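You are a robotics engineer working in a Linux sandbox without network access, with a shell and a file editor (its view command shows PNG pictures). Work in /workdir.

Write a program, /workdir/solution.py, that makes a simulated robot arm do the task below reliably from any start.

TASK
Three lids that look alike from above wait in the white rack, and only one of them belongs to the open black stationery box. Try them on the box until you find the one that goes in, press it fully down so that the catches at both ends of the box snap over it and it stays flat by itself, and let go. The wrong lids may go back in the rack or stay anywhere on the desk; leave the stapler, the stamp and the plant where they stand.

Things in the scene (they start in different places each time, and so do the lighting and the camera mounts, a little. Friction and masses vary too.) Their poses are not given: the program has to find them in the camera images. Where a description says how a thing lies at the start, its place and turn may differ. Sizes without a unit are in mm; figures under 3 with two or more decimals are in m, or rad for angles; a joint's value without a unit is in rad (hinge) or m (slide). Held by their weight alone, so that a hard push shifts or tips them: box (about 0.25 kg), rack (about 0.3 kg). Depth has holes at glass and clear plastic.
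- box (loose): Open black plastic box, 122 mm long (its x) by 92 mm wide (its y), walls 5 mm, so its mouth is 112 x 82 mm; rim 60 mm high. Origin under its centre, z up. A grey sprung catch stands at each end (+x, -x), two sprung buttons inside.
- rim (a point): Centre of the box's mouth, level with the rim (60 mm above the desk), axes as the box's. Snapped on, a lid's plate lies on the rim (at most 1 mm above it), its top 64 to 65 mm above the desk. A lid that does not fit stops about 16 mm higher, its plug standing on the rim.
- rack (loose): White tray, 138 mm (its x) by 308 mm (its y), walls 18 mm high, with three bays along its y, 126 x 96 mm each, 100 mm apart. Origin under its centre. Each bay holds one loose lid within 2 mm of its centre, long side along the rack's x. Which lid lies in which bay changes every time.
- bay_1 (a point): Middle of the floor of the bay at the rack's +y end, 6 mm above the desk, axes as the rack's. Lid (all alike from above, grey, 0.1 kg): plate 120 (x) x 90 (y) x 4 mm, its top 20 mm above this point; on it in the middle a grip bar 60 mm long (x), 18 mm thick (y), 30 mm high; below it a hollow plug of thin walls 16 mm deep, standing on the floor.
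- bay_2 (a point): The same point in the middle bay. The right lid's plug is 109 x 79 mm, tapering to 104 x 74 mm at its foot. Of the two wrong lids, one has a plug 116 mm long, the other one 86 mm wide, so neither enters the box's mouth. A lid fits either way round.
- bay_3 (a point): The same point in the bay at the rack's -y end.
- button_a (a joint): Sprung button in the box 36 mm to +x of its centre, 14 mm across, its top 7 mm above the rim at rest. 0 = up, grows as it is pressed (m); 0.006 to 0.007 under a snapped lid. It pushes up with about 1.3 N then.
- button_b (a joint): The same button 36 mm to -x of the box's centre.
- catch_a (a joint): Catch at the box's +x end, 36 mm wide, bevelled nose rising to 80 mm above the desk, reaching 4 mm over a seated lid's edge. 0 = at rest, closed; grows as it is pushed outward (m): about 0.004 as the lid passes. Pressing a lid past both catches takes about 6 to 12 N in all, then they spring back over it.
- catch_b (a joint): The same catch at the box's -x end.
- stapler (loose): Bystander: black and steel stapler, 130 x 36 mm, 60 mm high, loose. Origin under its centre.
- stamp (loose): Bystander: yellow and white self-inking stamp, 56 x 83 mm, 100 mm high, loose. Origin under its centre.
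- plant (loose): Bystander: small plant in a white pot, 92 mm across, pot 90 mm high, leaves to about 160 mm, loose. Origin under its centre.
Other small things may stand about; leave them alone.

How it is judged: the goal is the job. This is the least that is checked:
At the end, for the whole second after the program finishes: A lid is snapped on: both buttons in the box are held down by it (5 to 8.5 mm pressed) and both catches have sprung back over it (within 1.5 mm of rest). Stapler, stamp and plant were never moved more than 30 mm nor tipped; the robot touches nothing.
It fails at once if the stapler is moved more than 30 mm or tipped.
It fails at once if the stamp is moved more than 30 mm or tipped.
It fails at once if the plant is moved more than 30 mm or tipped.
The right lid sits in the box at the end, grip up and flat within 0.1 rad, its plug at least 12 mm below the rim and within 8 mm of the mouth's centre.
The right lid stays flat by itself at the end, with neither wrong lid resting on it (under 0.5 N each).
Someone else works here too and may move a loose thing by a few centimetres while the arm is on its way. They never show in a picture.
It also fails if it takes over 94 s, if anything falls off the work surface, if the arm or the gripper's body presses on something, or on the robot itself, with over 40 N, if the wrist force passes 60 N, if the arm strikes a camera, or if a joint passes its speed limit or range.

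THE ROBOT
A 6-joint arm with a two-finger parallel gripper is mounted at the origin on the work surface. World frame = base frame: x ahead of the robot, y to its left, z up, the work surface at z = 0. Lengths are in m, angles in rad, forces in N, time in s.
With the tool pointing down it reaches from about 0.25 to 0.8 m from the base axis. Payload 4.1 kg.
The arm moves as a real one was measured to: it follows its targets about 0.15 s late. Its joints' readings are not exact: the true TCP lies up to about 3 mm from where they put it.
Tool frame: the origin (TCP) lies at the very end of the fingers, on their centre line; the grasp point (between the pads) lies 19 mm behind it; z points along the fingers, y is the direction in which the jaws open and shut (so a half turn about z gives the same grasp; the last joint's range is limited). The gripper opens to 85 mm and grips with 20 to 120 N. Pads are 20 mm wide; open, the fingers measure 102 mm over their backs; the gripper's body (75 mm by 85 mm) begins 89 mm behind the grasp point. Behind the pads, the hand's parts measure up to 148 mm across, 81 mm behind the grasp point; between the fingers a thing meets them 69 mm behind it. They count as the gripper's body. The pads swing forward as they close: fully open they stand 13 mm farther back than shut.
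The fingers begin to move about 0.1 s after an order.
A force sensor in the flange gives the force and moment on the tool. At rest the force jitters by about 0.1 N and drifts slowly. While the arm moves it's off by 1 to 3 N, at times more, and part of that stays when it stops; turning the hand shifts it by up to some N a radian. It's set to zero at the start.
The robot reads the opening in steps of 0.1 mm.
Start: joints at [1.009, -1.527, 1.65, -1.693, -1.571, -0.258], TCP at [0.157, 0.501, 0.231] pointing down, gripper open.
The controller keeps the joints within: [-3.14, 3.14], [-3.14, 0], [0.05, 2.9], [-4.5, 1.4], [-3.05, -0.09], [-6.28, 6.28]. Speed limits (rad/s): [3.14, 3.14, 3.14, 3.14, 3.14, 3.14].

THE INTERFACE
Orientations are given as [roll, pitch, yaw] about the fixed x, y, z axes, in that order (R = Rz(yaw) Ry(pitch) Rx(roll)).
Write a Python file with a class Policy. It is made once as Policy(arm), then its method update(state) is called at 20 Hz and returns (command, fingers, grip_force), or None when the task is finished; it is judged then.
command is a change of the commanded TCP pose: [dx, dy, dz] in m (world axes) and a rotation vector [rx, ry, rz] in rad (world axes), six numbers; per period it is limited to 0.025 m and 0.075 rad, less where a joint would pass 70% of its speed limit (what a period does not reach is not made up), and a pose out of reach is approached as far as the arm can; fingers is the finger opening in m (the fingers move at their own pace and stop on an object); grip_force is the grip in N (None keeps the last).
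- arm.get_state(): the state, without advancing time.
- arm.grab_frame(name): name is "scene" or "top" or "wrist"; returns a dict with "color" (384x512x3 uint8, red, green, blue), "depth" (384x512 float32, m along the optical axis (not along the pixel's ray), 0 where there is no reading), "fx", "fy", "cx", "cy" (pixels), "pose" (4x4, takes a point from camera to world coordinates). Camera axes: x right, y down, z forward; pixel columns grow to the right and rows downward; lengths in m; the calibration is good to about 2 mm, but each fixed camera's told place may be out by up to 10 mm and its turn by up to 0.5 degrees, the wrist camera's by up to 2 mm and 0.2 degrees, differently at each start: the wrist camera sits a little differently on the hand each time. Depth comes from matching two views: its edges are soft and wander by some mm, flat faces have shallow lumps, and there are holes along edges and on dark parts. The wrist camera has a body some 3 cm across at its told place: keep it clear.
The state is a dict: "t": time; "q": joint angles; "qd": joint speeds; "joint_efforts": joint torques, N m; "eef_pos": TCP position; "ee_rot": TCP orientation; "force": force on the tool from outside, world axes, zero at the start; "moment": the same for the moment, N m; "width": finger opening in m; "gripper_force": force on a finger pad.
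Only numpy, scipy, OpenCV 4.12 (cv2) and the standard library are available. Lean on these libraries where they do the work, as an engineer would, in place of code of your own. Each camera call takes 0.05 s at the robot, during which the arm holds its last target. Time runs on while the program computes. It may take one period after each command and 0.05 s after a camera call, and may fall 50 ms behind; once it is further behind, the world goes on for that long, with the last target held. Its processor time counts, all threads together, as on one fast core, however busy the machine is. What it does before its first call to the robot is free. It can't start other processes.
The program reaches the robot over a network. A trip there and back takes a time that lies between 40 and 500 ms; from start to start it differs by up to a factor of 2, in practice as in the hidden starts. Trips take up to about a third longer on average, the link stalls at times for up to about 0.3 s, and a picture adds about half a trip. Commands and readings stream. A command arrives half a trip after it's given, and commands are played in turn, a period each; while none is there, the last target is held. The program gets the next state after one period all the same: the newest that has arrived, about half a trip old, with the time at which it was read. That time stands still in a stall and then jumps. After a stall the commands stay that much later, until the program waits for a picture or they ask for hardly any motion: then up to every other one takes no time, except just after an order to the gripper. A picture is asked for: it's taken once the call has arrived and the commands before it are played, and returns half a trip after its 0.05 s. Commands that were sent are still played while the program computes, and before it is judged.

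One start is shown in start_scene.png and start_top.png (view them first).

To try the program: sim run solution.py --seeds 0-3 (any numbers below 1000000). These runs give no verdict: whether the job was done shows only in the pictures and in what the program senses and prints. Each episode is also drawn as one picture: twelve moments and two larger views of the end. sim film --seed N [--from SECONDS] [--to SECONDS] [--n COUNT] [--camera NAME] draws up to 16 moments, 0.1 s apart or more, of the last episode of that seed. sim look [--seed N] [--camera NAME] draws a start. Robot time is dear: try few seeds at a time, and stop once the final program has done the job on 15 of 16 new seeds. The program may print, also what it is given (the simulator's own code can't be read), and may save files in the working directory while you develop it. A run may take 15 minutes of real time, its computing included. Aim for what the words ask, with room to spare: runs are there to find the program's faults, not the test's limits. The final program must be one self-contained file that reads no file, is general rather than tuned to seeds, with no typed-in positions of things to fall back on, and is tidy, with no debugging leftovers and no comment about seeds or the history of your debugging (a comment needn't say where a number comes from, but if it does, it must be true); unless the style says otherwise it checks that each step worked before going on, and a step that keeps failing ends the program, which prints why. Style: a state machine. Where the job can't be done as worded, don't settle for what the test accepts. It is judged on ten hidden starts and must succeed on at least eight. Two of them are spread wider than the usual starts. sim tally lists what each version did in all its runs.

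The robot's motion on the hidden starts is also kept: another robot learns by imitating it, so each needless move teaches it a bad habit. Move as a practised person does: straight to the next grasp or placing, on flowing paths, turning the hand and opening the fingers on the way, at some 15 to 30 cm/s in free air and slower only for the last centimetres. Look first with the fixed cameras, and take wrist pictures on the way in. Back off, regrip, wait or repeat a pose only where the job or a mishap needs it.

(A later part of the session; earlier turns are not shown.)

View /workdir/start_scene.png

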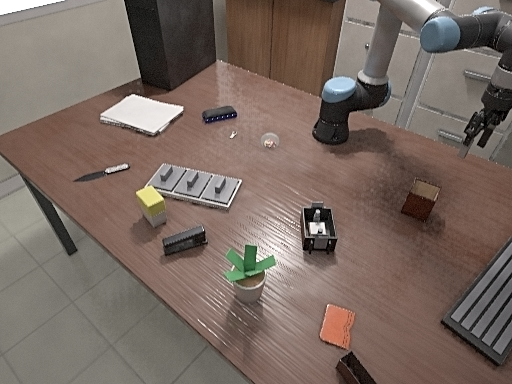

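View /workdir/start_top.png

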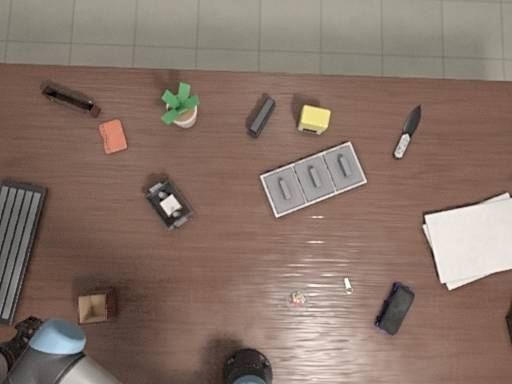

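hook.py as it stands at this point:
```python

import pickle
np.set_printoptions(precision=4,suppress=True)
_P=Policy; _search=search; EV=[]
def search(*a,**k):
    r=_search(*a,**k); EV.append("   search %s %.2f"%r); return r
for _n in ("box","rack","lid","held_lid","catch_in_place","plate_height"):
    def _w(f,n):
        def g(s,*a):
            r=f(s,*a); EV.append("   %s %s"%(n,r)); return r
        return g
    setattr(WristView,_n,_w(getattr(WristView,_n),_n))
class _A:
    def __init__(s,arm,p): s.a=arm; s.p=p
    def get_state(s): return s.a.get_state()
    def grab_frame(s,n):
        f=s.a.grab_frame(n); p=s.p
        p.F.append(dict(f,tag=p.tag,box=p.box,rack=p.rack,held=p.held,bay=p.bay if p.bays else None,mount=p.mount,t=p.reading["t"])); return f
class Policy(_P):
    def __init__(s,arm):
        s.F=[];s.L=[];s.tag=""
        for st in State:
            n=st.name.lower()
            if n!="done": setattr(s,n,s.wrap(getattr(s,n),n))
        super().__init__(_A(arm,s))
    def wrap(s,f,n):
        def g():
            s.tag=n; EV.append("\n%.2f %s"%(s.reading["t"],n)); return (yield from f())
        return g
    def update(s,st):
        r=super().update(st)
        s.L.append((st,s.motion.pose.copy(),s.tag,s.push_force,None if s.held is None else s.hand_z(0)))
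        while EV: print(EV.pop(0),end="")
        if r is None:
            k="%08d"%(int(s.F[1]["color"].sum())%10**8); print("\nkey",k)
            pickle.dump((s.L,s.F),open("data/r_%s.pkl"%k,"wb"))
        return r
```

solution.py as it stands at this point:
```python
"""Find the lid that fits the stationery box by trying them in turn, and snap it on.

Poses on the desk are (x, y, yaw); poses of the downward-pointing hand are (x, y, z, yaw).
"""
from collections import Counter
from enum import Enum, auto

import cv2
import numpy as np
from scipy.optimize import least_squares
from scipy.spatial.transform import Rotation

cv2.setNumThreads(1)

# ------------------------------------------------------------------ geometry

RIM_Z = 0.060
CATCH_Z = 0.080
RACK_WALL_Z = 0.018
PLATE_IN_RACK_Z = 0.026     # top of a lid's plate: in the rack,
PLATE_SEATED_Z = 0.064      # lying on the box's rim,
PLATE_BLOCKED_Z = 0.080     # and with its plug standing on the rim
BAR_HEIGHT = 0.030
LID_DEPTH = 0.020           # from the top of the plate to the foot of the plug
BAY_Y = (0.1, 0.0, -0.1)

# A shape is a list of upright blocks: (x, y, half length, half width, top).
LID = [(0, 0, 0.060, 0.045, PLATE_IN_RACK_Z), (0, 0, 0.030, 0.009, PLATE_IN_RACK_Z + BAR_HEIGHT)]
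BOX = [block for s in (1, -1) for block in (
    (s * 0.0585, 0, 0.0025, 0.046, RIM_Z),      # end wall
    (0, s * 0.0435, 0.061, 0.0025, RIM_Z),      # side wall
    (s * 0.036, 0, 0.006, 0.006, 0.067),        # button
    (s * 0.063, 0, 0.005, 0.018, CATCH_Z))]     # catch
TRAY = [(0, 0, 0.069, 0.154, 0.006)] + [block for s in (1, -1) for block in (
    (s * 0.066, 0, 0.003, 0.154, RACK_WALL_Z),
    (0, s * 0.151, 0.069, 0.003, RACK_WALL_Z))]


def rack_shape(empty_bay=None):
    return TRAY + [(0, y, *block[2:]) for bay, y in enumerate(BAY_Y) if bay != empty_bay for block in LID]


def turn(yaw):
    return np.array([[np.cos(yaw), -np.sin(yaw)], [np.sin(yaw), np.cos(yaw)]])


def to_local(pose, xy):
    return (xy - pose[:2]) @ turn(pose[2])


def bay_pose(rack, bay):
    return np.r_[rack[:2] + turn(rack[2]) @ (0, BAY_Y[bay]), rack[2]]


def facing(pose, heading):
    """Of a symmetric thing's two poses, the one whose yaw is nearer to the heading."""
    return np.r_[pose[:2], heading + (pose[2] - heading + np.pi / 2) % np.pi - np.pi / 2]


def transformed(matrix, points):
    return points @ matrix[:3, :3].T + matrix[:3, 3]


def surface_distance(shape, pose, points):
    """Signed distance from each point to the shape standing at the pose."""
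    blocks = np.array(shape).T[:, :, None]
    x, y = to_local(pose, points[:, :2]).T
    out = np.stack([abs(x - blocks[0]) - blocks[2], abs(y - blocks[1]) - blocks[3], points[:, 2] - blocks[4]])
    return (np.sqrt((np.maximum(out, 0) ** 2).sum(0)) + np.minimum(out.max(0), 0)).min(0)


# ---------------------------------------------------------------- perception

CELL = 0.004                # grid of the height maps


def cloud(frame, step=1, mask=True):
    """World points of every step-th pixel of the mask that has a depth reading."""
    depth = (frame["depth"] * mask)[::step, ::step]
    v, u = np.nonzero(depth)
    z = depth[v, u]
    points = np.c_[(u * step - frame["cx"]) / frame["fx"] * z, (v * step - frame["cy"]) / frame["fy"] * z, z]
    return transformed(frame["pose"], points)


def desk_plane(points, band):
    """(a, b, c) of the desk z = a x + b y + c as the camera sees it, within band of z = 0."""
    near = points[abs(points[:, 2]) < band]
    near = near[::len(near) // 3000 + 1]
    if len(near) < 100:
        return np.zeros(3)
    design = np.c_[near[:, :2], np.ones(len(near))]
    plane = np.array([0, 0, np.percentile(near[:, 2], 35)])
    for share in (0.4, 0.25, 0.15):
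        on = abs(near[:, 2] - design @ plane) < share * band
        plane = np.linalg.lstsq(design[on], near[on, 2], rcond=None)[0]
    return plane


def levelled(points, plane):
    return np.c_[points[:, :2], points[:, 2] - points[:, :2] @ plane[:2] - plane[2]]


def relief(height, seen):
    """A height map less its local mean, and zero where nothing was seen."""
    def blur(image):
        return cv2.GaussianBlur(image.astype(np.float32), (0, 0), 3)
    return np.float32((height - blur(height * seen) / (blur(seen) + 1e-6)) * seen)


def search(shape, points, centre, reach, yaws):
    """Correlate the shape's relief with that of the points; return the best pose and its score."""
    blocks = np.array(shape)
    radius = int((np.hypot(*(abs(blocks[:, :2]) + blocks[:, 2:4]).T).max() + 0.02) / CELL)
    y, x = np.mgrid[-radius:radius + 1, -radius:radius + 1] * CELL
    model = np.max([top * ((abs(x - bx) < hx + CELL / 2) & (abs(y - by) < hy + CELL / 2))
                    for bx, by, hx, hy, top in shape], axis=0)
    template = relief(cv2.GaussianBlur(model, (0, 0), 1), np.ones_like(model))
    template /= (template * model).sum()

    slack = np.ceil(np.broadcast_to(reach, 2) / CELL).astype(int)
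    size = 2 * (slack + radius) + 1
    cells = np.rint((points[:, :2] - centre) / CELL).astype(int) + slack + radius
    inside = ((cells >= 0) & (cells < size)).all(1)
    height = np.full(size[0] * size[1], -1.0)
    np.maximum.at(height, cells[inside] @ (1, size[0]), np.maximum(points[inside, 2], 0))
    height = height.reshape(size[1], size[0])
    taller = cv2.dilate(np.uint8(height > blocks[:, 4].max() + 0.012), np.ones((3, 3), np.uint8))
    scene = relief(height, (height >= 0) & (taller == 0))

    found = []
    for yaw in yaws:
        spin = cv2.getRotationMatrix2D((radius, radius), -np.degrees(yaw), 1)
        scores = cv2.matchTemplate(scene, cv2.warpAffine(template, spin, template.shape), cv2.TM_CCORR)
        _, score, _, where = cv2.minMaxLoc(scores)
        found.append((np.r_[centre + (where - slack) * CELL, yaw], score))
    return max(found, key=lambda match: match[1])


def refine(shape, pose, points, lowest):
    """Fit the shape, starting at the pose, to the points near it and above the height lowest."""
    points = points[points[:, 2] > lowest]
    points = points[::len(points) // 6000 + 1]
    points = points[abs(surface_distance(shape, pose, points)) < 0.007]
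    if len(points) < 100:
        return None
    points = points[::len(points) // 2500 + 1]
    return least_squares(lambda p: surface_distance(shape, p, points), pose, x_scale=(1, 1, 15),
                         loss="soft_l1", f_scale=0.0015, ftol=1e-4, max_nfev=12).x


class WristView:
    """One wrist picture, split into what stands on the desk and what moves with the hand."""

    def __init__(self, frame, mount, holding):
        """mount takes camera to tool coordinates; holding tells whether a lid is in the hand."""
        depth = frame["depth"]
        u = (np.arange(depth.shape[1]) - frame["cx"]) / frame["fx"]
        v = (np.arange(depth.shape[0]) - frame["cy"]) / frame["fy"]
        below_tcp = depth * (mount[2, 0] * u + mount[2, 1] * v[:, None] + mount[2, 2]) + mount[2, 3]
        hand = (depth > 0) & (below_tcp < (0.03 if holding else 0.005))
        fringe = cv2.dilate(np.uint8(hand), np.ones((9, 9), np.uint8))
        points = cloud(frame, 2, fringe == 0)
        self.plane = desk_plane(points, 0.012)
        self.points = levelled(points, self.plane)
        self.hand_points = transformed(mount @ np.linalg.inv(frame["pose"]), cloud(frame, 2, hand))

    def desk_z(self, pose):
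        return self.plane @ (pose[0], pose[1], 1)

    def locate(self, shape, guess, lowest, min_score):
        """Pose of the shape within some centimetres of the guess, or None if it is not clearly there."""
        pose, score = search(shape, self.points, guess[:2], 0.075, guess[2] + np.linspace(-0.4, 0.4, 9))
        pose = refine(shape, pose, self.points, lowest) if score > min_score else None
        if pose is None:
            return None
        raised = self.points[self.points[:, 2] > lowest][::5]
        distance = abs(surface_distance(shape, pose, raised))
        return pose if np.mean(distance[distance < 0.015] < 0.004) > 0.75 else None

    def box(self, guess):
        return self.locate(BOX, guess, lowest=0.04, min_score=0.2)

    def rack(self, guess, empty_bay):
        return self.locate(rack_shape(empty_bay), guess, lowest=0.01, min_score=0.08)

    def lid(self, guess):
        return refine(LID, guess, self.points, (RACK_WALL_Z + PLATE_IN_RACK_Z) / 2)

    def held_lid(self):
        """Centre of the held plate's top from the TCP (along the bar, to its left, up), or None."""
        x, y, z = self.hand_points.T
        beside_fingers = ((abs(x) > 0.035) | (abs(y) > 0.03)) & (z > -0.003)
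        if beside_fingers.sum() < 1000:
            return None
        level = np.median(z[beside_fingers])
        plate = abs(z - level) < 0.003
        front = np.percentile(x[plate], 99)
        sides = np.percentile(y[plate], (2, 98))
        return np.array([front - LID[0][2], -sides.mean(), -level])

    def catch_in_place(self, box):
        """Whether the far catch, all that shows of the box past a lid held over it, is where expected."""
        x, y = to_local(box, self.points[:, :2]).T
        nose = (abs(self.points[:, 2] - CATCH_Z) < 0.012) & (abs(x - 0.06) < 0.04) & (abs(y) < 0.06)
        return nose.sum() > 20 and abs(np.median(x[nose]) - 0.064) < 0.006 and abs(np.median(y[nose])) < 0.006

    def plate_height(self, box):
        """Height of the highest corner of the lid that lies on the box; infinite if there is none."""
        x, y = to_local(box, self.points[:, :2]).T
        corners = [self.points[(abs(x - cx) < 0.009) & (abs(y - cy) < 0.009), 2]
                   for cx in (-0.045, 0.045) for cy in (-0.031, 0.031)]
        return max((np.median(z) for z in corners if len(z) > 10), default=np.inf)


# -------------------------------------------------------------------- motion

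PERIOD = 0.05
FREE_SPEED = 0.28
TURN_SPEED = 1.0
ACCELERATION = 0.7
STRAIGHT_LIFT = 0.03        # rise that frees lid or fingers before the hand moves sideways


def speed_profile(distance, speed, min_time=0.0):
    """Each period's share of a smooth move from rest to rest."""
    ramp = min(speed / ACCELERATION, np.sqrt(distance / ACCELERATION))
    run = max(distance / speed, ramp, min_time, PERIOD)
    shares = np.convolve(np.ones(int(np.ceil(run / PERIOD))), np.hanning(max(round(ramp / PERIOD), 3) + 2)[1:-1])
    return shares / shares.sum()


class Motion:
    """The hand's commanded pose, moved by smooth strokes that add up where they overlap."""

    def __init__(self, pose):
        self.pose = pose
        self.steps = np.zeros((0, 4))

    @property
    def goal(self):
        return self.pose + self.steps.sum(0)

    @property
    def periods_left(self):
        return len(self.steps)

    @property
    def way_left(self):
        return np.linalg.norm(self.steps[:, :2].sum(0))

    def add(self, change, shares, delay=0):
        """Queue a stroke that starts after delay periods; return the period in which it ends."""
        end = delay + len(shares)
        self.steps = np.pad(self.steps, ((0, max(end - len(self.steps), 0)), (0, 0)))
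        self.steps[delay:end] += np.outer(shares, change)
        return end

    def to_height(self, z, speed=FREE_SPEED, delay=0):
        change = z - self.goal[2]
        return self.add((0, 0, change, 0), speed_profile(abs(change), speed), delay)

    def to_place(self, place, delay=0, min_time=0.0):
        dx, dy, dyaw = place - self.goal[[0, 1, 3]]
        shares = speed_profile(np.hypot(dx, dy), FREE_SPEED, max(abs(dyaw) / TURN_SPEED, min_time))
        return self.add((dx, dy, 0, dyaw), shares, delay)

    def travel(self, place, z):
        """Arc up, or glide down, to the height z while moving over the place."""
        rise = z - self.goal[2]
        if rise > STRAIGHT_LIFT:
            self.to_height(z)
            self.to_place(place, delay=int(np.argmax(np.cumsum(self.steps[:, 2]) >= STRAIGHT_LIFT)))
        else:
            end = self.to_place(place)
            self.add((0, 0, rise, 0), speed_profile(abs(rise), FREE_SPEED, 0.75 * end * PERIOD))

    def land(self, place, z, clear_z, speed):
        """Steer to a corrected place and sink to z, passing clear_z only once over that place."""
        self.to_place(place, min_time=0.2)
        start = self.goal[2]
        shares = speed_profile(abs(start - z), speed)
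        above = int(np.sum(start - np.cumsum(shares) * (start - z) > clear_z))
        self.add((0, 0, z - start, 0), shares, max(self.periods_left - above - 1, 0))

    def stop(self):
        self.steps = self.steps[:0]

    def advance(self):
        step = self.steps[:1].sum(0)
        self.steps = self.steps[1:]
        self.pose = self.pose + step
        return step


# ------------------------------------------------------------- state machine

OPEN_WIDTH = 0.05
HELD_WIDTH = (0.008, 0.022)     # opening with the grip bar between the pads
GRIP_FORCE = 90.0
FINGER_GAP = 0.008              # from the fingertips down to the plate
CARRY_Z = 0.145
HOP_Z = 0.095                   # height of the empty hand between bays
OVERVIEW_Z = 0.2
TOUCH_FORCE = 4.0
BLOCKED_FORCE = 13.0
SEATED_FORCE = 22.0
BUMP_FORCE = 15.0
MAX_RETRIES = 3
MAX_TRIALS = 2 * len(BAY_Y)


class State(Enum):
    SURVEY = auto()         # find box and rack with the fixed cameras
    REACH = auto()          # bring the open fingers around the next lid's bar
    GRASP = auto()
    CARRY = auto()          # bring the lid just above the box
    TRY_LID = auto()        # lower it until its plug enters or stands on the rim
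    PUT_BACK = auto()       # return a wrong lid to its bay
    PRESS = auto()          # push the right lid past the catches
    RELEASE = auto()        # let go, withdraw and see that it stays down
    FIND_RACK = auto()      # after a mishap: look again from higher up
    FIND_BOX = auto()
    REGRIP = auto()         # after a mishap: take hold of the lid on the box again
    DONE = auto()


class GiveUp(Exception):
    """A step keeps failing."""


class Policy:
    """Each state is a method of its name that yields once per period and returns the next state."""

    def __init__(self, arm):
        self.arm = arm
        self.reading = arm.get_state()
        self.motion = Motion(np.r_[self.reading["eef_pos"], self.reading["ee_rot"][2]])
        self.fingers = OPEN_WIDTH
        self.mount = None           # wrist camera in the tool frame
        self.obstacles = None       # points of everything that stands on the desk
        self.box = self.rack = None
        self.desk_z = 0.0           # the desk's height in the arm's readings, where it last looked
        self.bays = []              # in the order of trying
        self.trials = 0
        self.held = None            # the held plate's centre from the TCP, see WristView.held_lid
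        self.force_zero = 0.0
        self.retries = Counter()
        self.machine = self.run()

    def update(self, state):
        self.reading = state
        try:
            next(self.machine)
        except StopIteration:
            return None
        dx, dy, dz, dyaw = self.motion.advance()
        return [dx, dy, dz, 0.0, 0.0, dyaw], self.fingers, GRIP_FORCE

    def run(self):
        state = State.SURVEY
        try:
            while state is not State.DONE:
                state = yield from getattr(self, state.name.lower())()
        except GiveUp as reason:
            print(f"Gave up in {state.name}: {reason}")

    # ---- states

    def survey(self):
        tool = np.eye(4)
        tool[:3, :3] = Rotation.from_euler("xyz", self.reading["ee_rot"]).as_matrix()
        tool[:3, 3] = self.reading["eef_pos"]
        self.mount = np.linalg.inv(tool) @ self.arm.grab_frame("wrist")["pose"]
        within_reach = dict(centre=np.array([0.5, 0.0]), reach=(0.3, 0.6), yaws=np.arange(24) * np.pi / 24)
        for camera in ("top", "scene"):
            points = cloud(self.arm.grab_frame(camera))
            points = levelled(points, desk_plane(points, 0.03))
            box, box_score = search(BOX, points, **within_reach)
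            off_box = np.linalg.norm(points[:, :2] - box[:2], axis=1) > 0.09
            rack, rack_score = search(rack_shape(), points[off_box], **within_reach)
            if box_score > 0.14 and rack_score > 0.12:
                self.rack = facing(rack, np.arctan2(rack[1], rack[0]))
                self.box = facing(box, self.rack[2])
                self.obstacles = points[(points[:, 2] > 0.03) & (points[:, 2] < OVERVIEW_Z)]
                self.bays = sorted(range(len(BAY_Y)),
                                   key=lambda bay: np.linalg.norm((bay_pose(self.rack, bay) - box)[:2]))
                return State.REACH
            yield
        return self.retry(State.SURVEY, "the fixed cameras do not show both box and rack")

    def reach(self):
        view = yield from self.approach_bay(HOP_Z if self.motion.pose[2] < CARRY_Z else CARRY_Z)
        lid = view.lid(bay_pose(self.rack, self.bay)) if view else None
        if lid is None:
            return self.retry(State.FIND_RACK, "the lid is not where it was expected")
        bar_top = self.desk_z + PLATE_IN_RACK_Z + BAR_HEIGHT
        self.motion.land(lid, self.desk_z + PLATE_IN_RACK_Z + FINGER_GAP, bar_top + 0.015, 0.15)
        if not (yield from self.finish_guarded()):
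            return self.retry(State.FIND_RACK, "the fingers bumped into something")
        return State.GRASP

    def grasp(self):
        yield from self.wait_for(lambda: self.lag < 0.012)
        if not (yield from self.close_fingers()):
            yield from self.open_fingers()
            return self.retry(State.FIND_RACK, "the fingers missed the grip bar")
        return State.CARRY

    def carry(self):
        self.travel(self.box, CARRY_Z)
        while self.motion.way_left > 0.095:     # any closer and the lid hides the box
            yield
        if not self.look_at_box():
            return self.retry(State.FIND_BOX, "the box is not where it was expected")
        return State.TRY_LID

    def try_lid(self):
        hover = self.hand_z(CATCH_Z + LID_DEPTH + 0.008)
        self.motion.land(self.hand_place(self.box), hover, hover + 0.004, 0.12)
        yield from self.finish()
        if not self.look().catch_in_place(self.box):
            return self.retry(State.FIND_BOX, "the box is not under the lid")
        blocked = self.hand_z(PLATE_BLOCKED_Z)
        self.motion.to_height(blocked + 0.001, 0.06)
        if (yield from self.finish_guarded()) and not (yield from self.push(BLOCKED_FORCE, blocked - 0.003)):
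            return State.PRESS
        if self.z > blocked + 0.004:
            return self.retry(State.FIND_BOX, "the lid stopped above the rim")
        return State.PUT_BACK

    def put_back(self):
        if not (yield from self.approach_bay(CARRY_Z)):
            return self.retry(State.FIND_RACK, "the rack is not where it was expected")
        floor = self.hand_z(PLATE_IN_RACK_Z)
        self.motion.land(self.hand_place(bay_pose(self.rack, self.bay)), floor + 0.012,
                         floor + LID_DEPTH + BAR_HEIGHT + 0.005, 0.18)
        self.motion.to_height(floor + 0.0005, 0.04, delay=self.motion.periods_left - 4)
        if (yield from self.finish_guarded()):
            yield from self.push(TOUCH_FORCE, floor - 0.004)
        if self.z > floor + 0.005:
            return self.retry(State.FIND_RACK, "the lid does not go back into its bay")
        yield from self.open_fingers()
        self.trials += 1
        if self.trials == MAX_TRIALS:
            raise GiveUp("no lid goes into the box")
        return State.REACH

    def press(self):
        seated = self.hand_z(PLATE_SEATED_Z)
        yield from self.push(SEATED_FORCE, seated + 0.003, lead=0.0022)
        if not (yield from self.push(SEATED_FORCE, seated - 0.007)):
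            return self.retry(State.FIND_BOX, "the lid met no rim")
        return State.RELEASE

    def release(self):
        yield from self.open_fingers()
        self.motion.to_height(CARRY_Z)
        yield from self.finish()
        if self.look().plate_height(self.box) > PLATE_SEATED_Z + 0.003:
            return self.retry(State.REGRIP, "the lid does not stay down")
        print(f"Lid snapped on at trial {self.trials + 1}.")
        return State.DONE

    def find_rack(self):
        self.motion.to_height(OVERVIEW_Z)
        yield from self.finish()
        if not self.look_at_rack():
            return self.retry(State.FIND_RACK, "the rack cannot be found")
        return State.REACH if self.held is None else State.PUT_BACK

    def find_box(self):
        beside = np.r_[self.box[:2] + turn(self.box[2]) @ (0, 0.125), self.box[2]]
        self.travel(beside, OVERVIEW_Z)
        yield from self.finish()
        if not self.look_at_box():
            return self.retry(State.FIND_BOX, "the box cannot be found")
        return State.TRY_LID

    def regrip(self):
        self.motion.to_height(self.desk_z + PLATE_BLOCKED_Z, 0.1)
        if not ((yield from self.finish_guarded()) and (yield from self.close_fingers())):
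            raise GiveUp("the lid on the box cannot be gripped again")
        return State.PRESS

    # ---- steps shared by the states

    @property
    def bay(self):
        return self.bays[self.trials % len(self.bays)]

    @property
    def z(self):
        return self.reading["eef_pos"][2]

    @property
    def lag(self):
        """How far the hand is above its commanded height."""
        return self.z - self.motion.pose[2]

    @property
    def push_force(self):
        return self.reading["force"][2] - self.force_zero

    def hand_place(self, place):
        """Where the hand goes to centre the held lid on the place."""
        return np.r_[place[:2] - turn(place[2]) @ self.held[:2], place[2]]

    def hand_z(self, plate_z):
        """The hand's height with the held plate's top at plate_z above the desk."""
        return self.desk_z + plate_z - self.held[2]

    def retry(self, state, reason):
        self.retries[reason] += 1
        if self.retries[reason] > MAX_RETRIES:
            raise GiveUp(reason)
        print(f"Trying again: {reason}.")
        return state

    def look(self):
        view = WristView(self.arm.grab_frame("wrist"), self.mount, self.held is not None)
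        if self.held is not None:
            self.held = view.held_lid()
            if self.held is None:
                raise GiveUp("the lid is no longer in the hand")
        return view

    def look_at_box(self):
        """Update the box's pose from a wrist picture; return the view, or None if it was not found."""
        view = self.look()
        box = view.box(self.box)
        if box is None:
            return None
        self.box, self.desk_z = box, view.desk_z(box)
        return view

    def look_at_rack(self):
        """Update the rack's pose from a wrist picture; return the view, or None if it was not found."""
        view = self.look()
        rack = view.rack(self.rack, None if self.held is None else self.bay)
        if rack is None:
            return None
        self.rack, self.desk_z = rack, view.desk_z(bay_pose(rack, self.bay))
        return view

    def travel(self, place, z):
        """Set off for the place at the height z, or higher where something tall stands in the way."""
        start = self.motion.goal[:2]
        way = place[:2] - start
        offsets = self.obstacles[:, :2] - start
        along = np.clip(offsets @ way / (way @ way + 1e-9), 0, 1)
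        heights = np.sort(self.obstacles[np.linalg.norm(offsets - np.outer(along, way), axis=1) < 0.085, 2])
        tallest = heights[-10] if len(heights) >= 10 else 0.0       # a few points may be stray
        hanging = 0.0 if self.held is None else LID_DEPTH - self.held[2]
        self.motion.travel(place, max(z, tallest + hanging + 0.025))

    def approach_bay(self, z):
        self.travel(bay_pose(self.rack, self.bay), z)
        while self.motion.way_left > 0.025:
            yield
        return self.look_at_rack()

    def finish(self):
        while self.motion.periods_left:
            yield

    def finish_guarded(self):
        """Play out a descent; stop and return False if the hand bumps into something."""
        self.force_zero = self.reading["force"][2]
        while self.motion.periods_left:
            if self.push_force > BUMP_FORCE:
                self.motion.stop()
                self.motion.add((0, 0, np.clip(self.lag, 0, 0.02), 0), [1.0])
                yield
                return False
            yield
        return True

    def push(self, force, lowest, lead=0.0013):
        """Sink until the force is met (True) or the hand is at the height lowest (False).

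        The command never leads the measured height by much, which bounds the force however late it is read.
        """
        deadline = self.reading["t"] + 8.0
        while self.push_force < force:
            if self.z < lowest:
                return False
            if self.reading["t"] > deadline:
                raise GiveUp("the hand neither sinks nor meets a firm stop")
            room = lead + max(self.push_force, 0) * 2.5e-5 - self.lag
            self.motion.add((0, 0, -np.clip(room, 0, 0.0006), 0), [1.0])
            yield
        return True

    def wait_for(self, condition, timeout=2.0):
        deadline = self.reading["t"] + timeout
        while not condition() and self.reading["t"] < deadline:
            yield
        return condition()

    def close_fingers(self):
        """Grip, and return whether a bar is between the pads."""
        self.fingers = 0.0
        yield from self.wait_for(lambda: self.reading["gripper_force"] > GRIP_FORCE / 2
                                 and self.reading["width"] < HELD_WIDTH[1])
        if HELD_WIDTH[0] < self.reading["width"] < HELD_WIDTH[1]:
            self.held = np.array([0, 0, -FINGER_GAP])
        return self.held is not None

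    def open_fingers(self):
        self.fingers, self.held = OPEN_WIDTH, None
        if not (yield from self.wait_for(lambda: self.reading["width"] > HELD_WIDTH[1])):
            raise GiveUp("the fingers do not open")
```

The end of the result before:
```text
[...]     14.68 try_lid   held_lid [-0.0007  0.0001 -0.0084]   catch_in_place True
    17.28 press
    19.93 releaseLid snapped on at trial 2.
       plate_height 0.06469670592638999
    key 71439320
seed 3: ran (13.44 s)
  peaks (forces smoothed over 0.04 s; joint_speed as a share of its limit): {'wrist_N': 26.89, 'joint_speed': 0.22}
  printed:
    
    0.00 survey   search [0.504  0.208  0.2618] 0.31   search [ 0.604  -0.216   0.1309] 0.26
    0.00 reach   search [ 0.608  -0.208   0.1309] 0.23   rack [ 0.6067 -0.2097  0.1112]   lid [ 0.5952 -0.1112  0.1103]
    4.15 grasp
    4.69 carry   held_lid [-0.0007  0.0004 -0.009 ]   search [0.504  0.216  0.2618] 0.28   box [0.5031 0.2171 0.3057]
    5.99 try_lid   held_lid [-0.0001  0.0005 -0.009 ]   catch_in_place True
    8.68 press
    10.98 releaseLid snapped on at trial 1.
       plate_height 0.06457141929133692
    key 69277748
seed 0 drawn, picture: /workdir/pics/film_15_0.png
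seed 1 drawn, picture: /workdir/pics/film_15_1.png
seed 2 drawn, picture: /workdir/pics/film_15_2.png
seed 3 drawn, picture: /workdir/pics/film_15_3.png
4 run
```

```bash
cd /workdir; python3 -c "import matplotlib; print(matplotlib.__version__)"; cat > pl.py <<'E'
import numpy as np,pickle,sys,cv2
def plot(series,xr,yr,title,W=660,H=330,gx=1,gy=1):
    im=np.full((H,W,3),255,np.uint8)
    X=lambda x:(np.asarray(x)-xr[0])/(xr[1]-xr[0])*W; Y=lambda y:H-(np.asarray(y)-yr[0])/(yr[1]-yr[0])*H
    for x in np.arange(np.ceil(xr[0]/gx)*gx,xr[1],gx): cv2.line(im,(int(X(x)),0),(int(X(x)),H),(225,)*3); cv2.putText(im,"%g"%x,(int(X(x)),H-3),0,.35,(0,0,0))
    for y in np.arange(np.ceil(yr[0]/gy)*gy,yr[1],gy): cv2.line(im,(0,int(Y(y))),(W,int(Y(y))),(225,)*3); cv2.putText(im,"%g"%y,(0,int(Y(y))),0,.35,(0,0,0))
    for (x,y),c in zip(series,[(200,0,0),(0,0,220),(0,150,0),(150,0,150)]): cv2.polylines(im,[np.int32(np.c_[X(x),Y(y)])],False,c,1,cv2.LINE_AA)
    cv2.putText(im,title,(40,15),0,.5,(0,0,0)); return im
rows=[]
for k in sys.argv[1:]:
    L,F=pickle.load(open("data/r_%s.pkl"%k,"rb"))
    t=np.array([l[0]["t"] for l in L]); i=np.r_[True,np.diff(t)>0]; L=[l for l,j in zip(L,i) if j]; t=t[i]
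    p=np.array([l[0]["eef_pos"] for l in L])*1e3; f=np.array([l[0]["force"] for l in L])
    v=np.linalg.norm(np.diff(p,axis=0),axis=1)/np.diff(t)
    m=np.array([l[2] in("try_lid","press") and l[4] is not None for l in L]); pz=np.array([(l[0]["eef_pos"][2]-(l[4] or 0))*1e3 for l in L])
    pf=np.array([l[3] for l in L]); lag=p[:,2]-np.array([l[1][2] for l in L])*1e3
    rows.append(np.hstack([plot([(t[1:],v),(t,p[:,2]),(t,f[:,2]*10)],(0,t[-1]),(-50,350),"speed, z, Fz*10",W=1000,gy=50),
      plot([(p[:,1],p[:,2])],(-400,520),(0,300),"y-z",W=550,gx=100,gy=50),plot([(pz[m],pf[m]),(pz[m],f[m,0]),(pz[m],f[m,1]),(pz[m],lag[m]*10)],(60,90),(-10,30),"F vs plate z; lag*10",W=480,gx=2,gy=5)]))
cv2.imwrite("a.png",np.vstack(rows))
E
python3 pl.py 76423643 72738262 71439320 69277748
```

View /workdir/a.png

View /workdir/pics/film_15_0.png

```text
Traceback (most recent call last):
  File "<string>", line 1, in <module>
    import matplotlib; print(matplotlib.__version__)
    ^^^^^^^^^^^^^^^^^
ModuleNotFoundError: No module named 'matplotlib'
```

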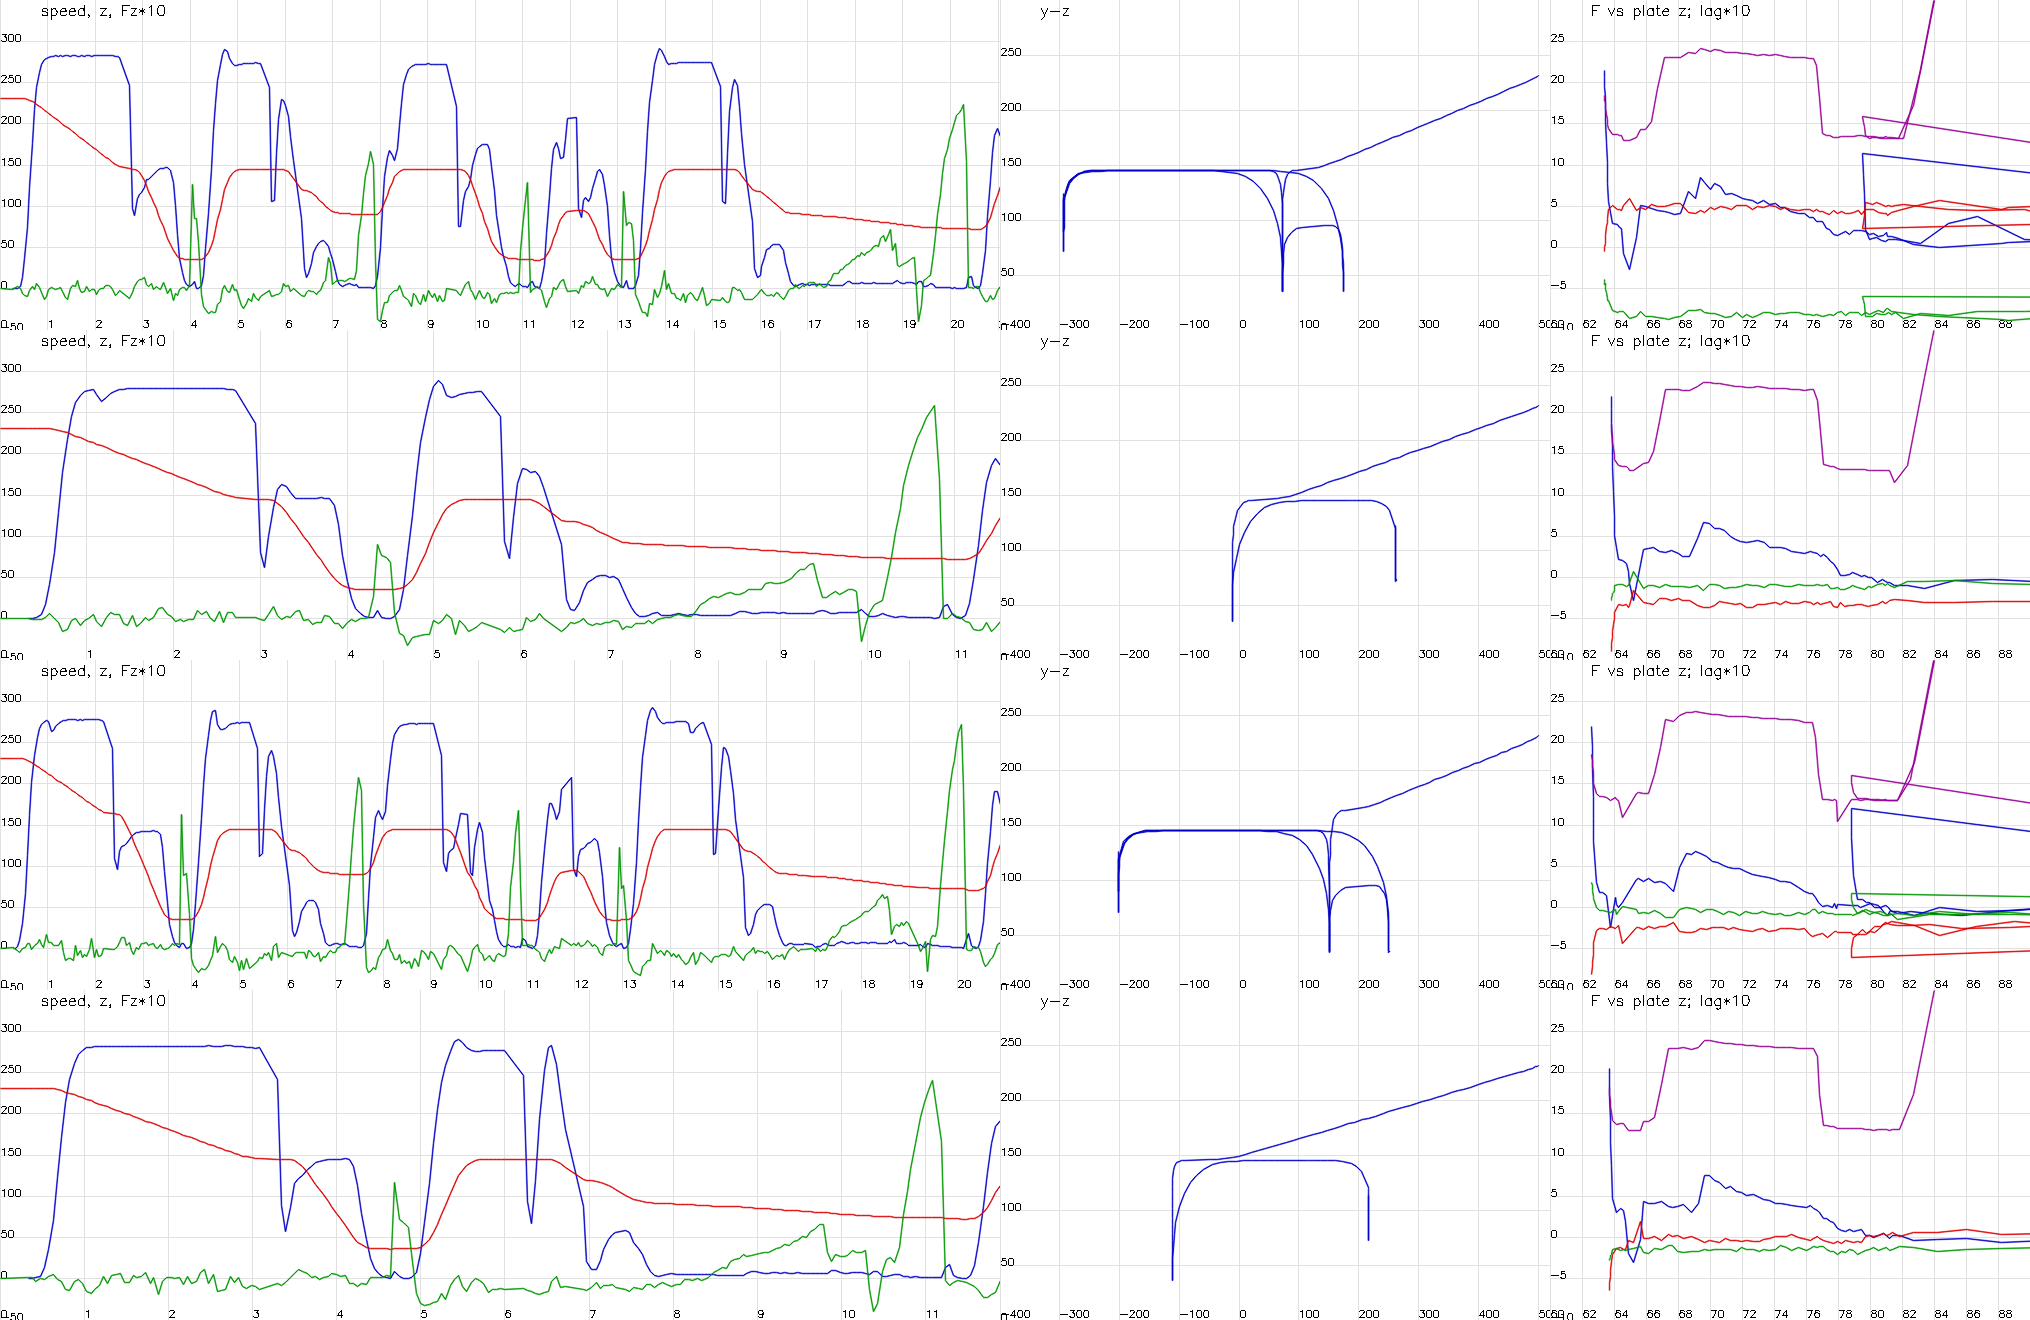

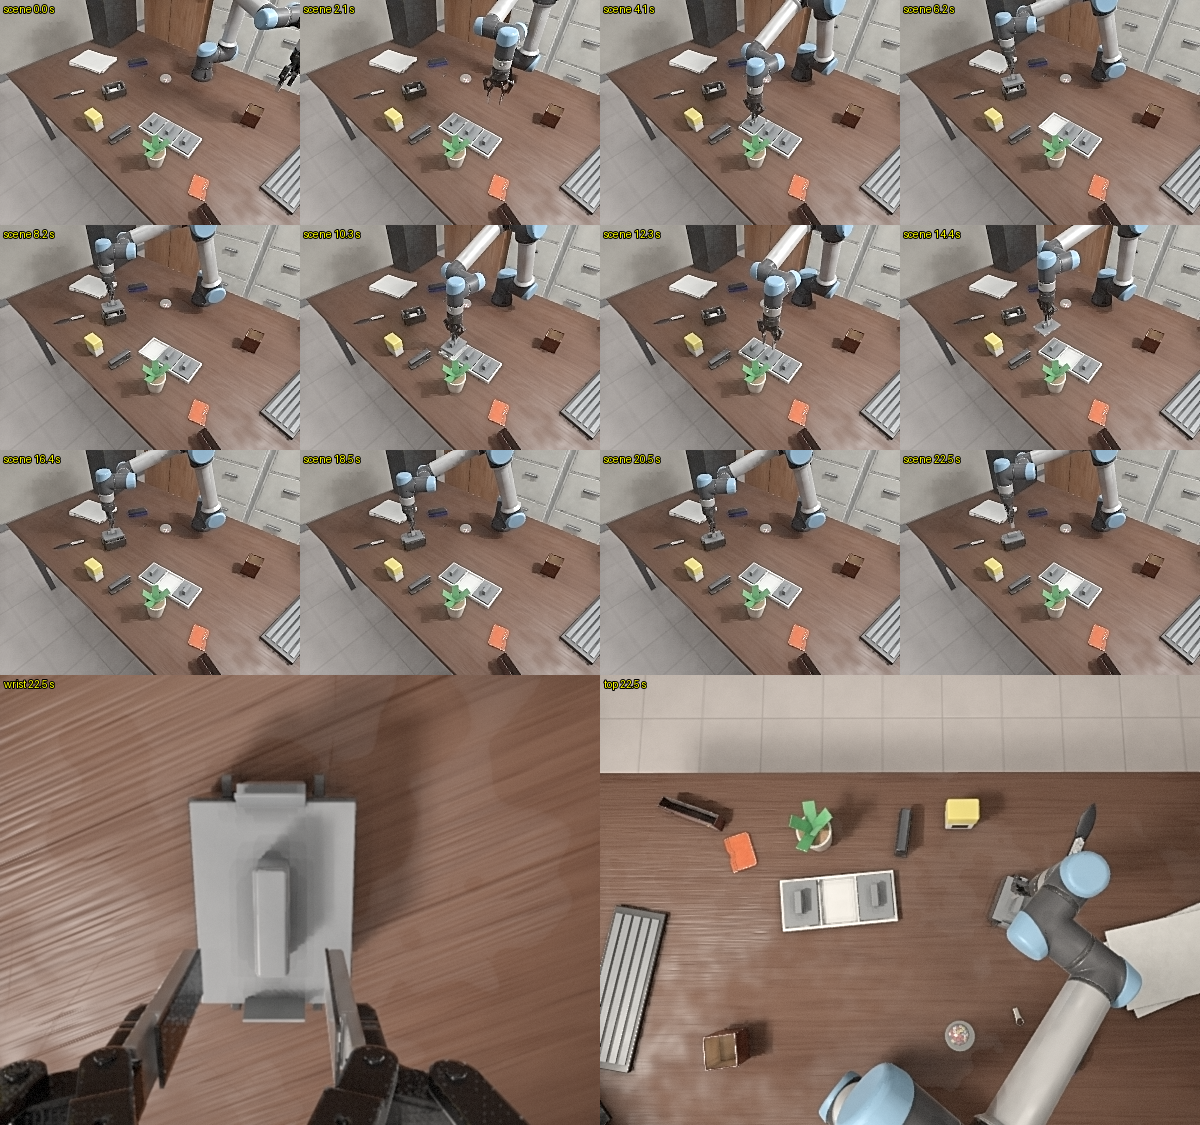

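```bash
cd /workdir; python3 - <<'E'
s=open("solution.py").read()
def rep(a,b):
    global s
    assert s.count(a)==1,a
    s=s.replace(a,b)
rep('''        hover = self.hand_z(CATCH_Z + LID_DEPTH + 0.008)
        self.motion.land(self.hand_place(self.box), hover, hover + 0.004, 0.12)
        yield from self.finish()
        if not self.look().catch_in_place(self.box):
            return self.retry(State.FIND_BOX, "the box is not under the lid")
        blocked = self.hand_z(PLATE_BLOCKED_Z)
        self.motion.to_height(blocked + 0.001, 0.06)
''','''        blocked = self.hand_z(PLATE_BLOCKED_Z)
        over_catches = self.hand_z(CATCH_Z + LID_DEPTH + 0.012)
        self.motion.land(self.hand_place(self.box), blocked, over_catches, 0.08)
        while self.motion.pose[2] > over_catches:
            yield
        if not self.look().catch_in_place(self.box):
            self.motion.stop()
            return self.retry(State.FIND_BOX, "the box is not under the lid")
''')
rep('''floor + 0.0005, 0.04, delay=self.motion.periods_left - 4)''','''floor, 0.04, delay=self.motion.periods_left - 4)''')
rep("self.push(TOUCH_FORCE, floor - 0.004)","self.push(TOUCH_FORCE, floor - 0.003, lead=0.0008)")
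rep('''seated + 0.003, lead=0.0022)
        if not (yield from self.push(SEATED_FORCE, seated - 0.007)):
            return self.retry(State.FIND_BOX, "the lid met no rim")
        return State.RELEASE
''','''seated + 0.001, lead=0.0025)
        if not (yield from self.push(SEATED_FORCE, seated - 0.007)):
            return self.retry(State.FIND_BOX, "the lid met no rim")
        jammed = self.z > seated + 0.008
        return State.PUT_BACK if jammed else State.RELEASE
''')
rep("GRIP_FORCE = 90.0\n","CLOSING_FORCE = 50.0\nHOLDING_FORCE = 90.0\n")
rep("self.fingers, GRIP_FORCE","self.fingers, CLOSING_FORCE if self.held is None else HOLDING_FORCE")
rep("GRIP_FORCE / 2","CLOSING_FORCE / 2")
rep("SEATED_FORCE = 22.0","SEATED_FORCE = 20.0")
rep("HOP_Z if self.motion.pose[2] < CARRY_Z","HOP_Z if self.motion.pose[2] < HOP_Z")
open("solution.py","w").write(s)
E
cat > t2.py <<'E'
from solution import *
import pickle,glob
np.set_printoptions(precision=4,suppress=True,linewidth=200)
rng=np.random.default_rng(0); C=Counter()
for p in sorted(glob.glob("data/r_*")):
    L,F=pickle.load(open(p,"rb"))
    for f in F[2:]:
        v=WristView(f,f["mount"],f["held"] is not None); tag=f["tag"]
        if tag=="try_lid":
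            x,y=to_local(f["box"],v.points[:,:2]).T
            n=(abs(v.points[:,2]-CATCH_Z)<.012)&(abs(x-.06)<.04)&(abs(y)<.06)
            ok=[d for d in np.mgrid[-.05:.051:.005,-.05:.051:.005].reshape(2,-1).T if v.catch_in_place(f["box"]+[*d,0])]
            print("catch",n.sum(),"%.4f %.4f"%(np.median(x[n]),np.median(y[n])),np.abs(ok).max() if ok else None); continue
        if tag=="carry": fn=v.box; g=f["box"]
        elif tag in("reach","put_back"): fn=lambda g:v.rack(g,None if f["held"] is None else f["bay"]); g=f["rack"]
        else: continue
        ref=fn(g); E=[]
        if ref is None: print("NONE",p,tag); continue
        for i in range(12):
            a=rng.uniform(0,7); d=np.r_[rng.uniform(.02,.06)*np.array([np.cos(a),np.sin(a)]),rng.uniform(-.3,.3)]
            r=fn(ref+d)
            if r is None: C[tag,"none"]+=1; print("  none",tag,d)
            elif np.linalg.norm((r-ref)[:2])>.003: C[tag,"bad"]+=1; print("  bad",p,f["t"],tag,d,r-ref)
            else: C[tag,"ok"]+=1; E.append(abs(r-ref))
        print(tag,np.max(E,0))
print(C)
E
OMP_NUM_THREADS=1 python3 t2.py; cat solution.py hook.py > dev.py; sim run dev.py --seeds 4-9
```

```text
reach [0.0003 0.0001 0.0019]
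carry [0.0001 0.     0.0017]
catch 220 0.0644 0.0008 0.0050000000000000044
reach [0.0003 0.0003 0.0069]
carry [0.0001 0.     0.0034]
catch 223 0.0629 -0.0002 0.0050000000000000044
put_back [0.0003 0.0003 0.0037]
reach [0.0001 0.0005 0.0024]
carry [0.0001 0.0001 0.0014]
catch 231 0.0624 -0.0014 0.0050000000000000044
reach [0.0001 0.0002 0.0044]
carry [0.0001 0.0001 0.0027]
catch 261 0.0633 -0.0001 0.0050000000000000044
reach [0.0003 0.0002 0.0049]
carry [0.0001 0.0001 0.0017]
catch 243 0.0623 0.0008 0.0050000000000000044
put_back [0.0002 0.0005 0.0043]
reach [0.0001 0.0002 0.0021]
carry [0.0001 0.0001 0.0013]
catch 223 0.0628 -0.0008 0.0050000000000000044
Counter({('reach', 'ok'): 72, ('carry', 'ok'): 72, ('put_back', 'ok'): 24})
seed 4: ran (21.04 s)
  peaks (forces smoothed over 0.04 s; joint_speed as a share of its limit): {'wrist_N': 22.83, 'joint_speed': 0.22}
  printed:
    
    0.00 survey   search [ 0.576 -0.168  0.   ] 0.31   search [0.416  0.216  0.1309] 0.26
    0.00 reach   search [0.424  0.22   0.2309] 0.33   rack [0.4228 0.2192 0.1961]   lid [0.4432 0.1187 0.2032]
    3.24 grasp
    3.78 carry   held_lid [-0.0007  0.0006 -0.0082]   search [ 0.588 -0.168  0.   ] 0.44   box [ 0.5868 -0.167  -0.0086]
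    5.04 try_lid   held_lid [-0.0007  0.0006 -0.0083]   catch_in_place True
    7.04 put_back   held_lid [-0.0008  0.0006 -0.0082]   search [0.4228 0.2192 0.1961] 0.14   rack [0.4215 0.2191 0.1993]
    10.32 reach   search [0.4215 0.2191 0.1993] 0.24   rack [0.4226 0.2197 0.1953]   lid [0.423  0.2196 0.1914]
    11.85 grasp
    12.40 carry   held_lid [-0.0006  0.0006 -0.0081]   search [ 0.5868 -0.167  -0.0086] 0.45   box [ 0.5883 -0.1671 -0.0071]
    14.01 try_lid   held_lid [-0.0005  0.0005 -0.0081]   catch_in_place True
    16.45 press
    18.56 releaseLid snapped on at trial 2.
       plate_height 0.06516241740807245
    key 68118682
seed 5: ran (29.87 s)
  peaks (forces smoothed over 0.04 s; joint_speed as a share of its limit): {'wrist_N': 33.0, 'joint_speed': 0.21}
  printed:
    
    0.00 survey   search [0.476 0.156 0.   ] 0.33   search [ 0.64  -0.216  0.   ] 0.26
    0.00 reach   search [ 0.64  -0.216  0.   ] 0.23   rack [ 0.6427 -0.2149  0.0543]   lid [ 0.6372 -0.1147  0.0459]
    4.27 grasp
    4.87 carry   held_lid [-0.0006 -0.     -0.0083]   search [0.48  0.156 0.   ] 0.20   box [0.4782 0.1547 0.0711]
    6.12 try_lid   held_lid [-0.0005  0.0001 -0.0083]   catch_in_place True
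    7.77 put_back   held_lid [-0.0006  0.0001 -0.0083]   search [ 0.6427 -0.2149  0.0543] 0.18   rack [ 0.6427 -0.2143  0.0591]
    11.11 reach   search [ 0.6427 -0.2143  0.0591] 0.28   rack [ 0.6419 -0.2138  0.0483]   lid [ 0.6424 -0.214   0.0496]
    12.58 grasp
    13.04 carry   held_lid [-0.0007  0.0001 -0.0085]   search [0.4782 0.1547 0.0711] 0.27   box [0.4789 0.1543 0.074 ]
    14.59 try_lid   held_lid [-0.0006  0.     -0.0085]   catch_in_place True
    16.27 put_back   held_lid [-0.0006  0.0001 -0.0085]   search [ 0.6419 -0.2138  0.0483] 0.22   rack [ 0.6418 -0.2142  0.0517]
    19.85 reach   search [ 0.6418 -0.2142  0.0517] 0.25   rack [ 0.6416 -0.2136  0.0513]   lid [ 0.6464 -0.3142  0.0605]
    21.35 grasp
    21.85 carry   held_lid [-0.0007  0.     -0.0085]   search [0.4789 0.1543 0.074 ] 0.29   box [0.479  0.1543 0.0734]
    23.75 try_lid   held_lid [-0.0007 -0.0001 -0.0085]   catch_in_place True
    25.99 press
    27.48 releaseLid snapped on at trial 3.
       plate_height 0.06514845520317093
    key 71953381
seed 6: ran (20.38 s)
  peaks (forces smoothed over 0.04 s; joint_speed as a share of its limit): {'wrist_N': 27.36, 'joint_speed': 0.19}
  printed:
    
    0.00 survey   search [ 0.44   -0.152   2.8798] 0.29   search [0.556  0.28   2.8798] 0.26
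    0.00 reach   search [ 0.56    0.284  -0.2618] 0.25   rack [ 0.5611  0.2853 -0.2269]   lid [ 0.5375  0.188  -0.2161]
    3.27 grasp
    3.83 carry   held_lid [-0.0014 -0.0001 -0.0084]   search [ 0.444  -0.148  -0.2618] 0.44   box [ 0.4431 -0.1465 -0.2603]
    5.23 try_lid   held_lid [-0.0008 -0.0001 -0.0084]   catch_in_place True
    6.90 put_back   held_lid [-0.0014  0.     -0.0085]   search [ 0.5611  0.2813 -0.2269] 0.15   rack [ 0.5598  0.2846 -0.2267]
    10.10 reach   search [ 0.5598  0.2846 -0.2267] 0.24   rack [ 0.5605  0.285  -0.2202]   lid [ 0.5616  0.2858 -0.2442]
    11.62 grasp
    12.07 carry   held_lid [-0.0006  0.     -0.0082]   search [ 0.4431 -0.1465 -0.2603] 0.44   box [ 0.4443 -0.1469 -0.264 ]
    13.82 try_lid   held_lid [-0.0006 -0.     -0.0082]   catch_in_place True
    16.28 press
    18.08 releaseLid snapped on at trial 2.
       plate_height 0.06485896115828979
    key 68646232
seed 7: ran (11.6 s)
  peaks (forces smoothed over 0.04 s; joint_speed as a share of its limit): {'wrist_N': 24.75, 'joint_speed': 0.28}
  printed:
    
    0.00 survey   search [0.44 0.28 0.  ] 0.33   search [ 0.584  -0.12    0.3927] 0.28
    0.00 reach   search [ 0.584  -0.116   0.3927] 0.22   rack [ 0.5865 -0.1144  0.4062]   lid [ 0.5467 -0.0229  0.4025]
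    3.83 grasp
    4.33 carry   held_lid [-0.0007  0.0012 -0.0089]   search [0.444 0.28  0.   ] 0.31   box [0.4422 0.282  0.0586]
    5.58 try_lid   held_lid [-0.0006  0.001  -0.0089]   catch_in_place True
    7.74 press
    9.29 releaseLid snapped on at trial 1.
       plate_height 0.06478746787870412
    key 71911605
seed 8: ran (21.65 s, 0.07 s of it while the program computed)
  peaks (forces smoothed over 0.04 s; joint_speed as a share of its limit): {'wrist_N': 31.76, 'joint_speed': 0.28}
  printed:
    
    0.00 survey   search [ 0.408  -0.236   0.1309] 0.32   search [0.484  0.148  3.0107] 0.28
    0.00 reach   search [ 0.48    0.152  -0.1309] 0.31   rack [ 0.4811  0.1535 -0.0943]   lid [ 0.4717  0.0534 -0.0718]
    3.77 grasp
    4.32 carry   held_lid [-0.0007  0.0009 -0.0091]   search [ 0.412  -0.228   0.2309] 0.38   box [ 0.4097 -0.2283  0.1867]
    5.53 try_lid   held_lid [-0.0007  0.0009 -0.009 ]   catch_in_place True
    7.58 put_back   held_lid [-0.0007  0.0009 -0.009 ]   search [ 0.4811  0.1495 -0.0943] 0.15   rack [ 0.48    0.1531 -0.0879]
    10.79 reach   search [ 0.48    0.1531 -0.0879] 0.24   rack [ 0.4813  0.1538 -0.0896]   lid [ 0.4809  0.1545 -0.0949]
    12.53 grasp
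    13.07 carry   held_lid [-0.0008  0.0012 -0.0084]   search [ 0.4097 -0.2283  0.1867] 0.43   box [ 0.4107 -0.2278  0.1797]
    14.57 try_lid   held_lid [-0.0007  0.0011 -0.0084]   catch_in_place True
    16.96 press
    19.17 releaseLid snapped on at trial 2.
       plate_height 0.06476486633525383
    key 62029432
seed 9: ran (21.52 s)
  peaks (forces smoothed over 0.04 s; joint_speed as a share of its limit): {'wrist_N': 37.13, 'joint_speed': 0.25}
  printed:
    
    0.00 survey   search [0.488  0.192  0.2618] 0.31   search [ 0.512  -0.276   0.1309] 0.24
    0.00 reach   search [ 0.508  -0.28    0.2309] 0.22   rack [ 0.507  -0.2798  0.2037]   lid [ 0.4863 -0.1818  0.1961]
    4.20 grasp
    4.74 carry   held_lid [-0.0006 -0.0002 -0.0084]   search [0.48   0.184  0.2618] 0.34   box [0.4776 0.1854 0.2553]
    6.20 try_lid   held_lid [-0.0005 -0.0002 -0.0084]   catch_in_place True
    7.68 put_back   held_lid [-0.0006 -0.0001 -0.0084]   search [ 0.507  -0.2798  0.2037] 0.17   rack [ 0.5072 -0.2787  0.2038]
    11.10 reach   search [ 0.5072 -0.2787  0.2038] 0.28   rack [ 0.5068 -0.2794  0.1963]   lid [ 0.5072 -0.2783  0.1956]
    12.60 grasp
    13.24 carry   held_lid [-0.0015 -0.0001 -0.0084]   search [0.4776 0.1854 0.2553] 0.34   box [0.4781 0.1856 0.2521]
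    15.05 try_lid   held_lid [-0.0015 -0.0001 -0.0084]   catch_in_place True
    17.41 press
    19.06 releaseLid snapped on at trial 2.
       plate_height 0.06506818588642982
    key 73539414
seed 4 drawn, picture: /workdir/pics/film_21_4.png
seed 5 drawn, picture: /workdir/pics/film_21_5.png
seed 6 drawn, picture: /workdir/pics/film_21_6.png
seed 7 drawn, picture: /workdir/pics/film_21_7.png
seed 8 drawn, picture: /workdir/pics/film_21_8.png
seed 9 drawn, picture: /workdir/pics/film_21_9.png
6 run
```

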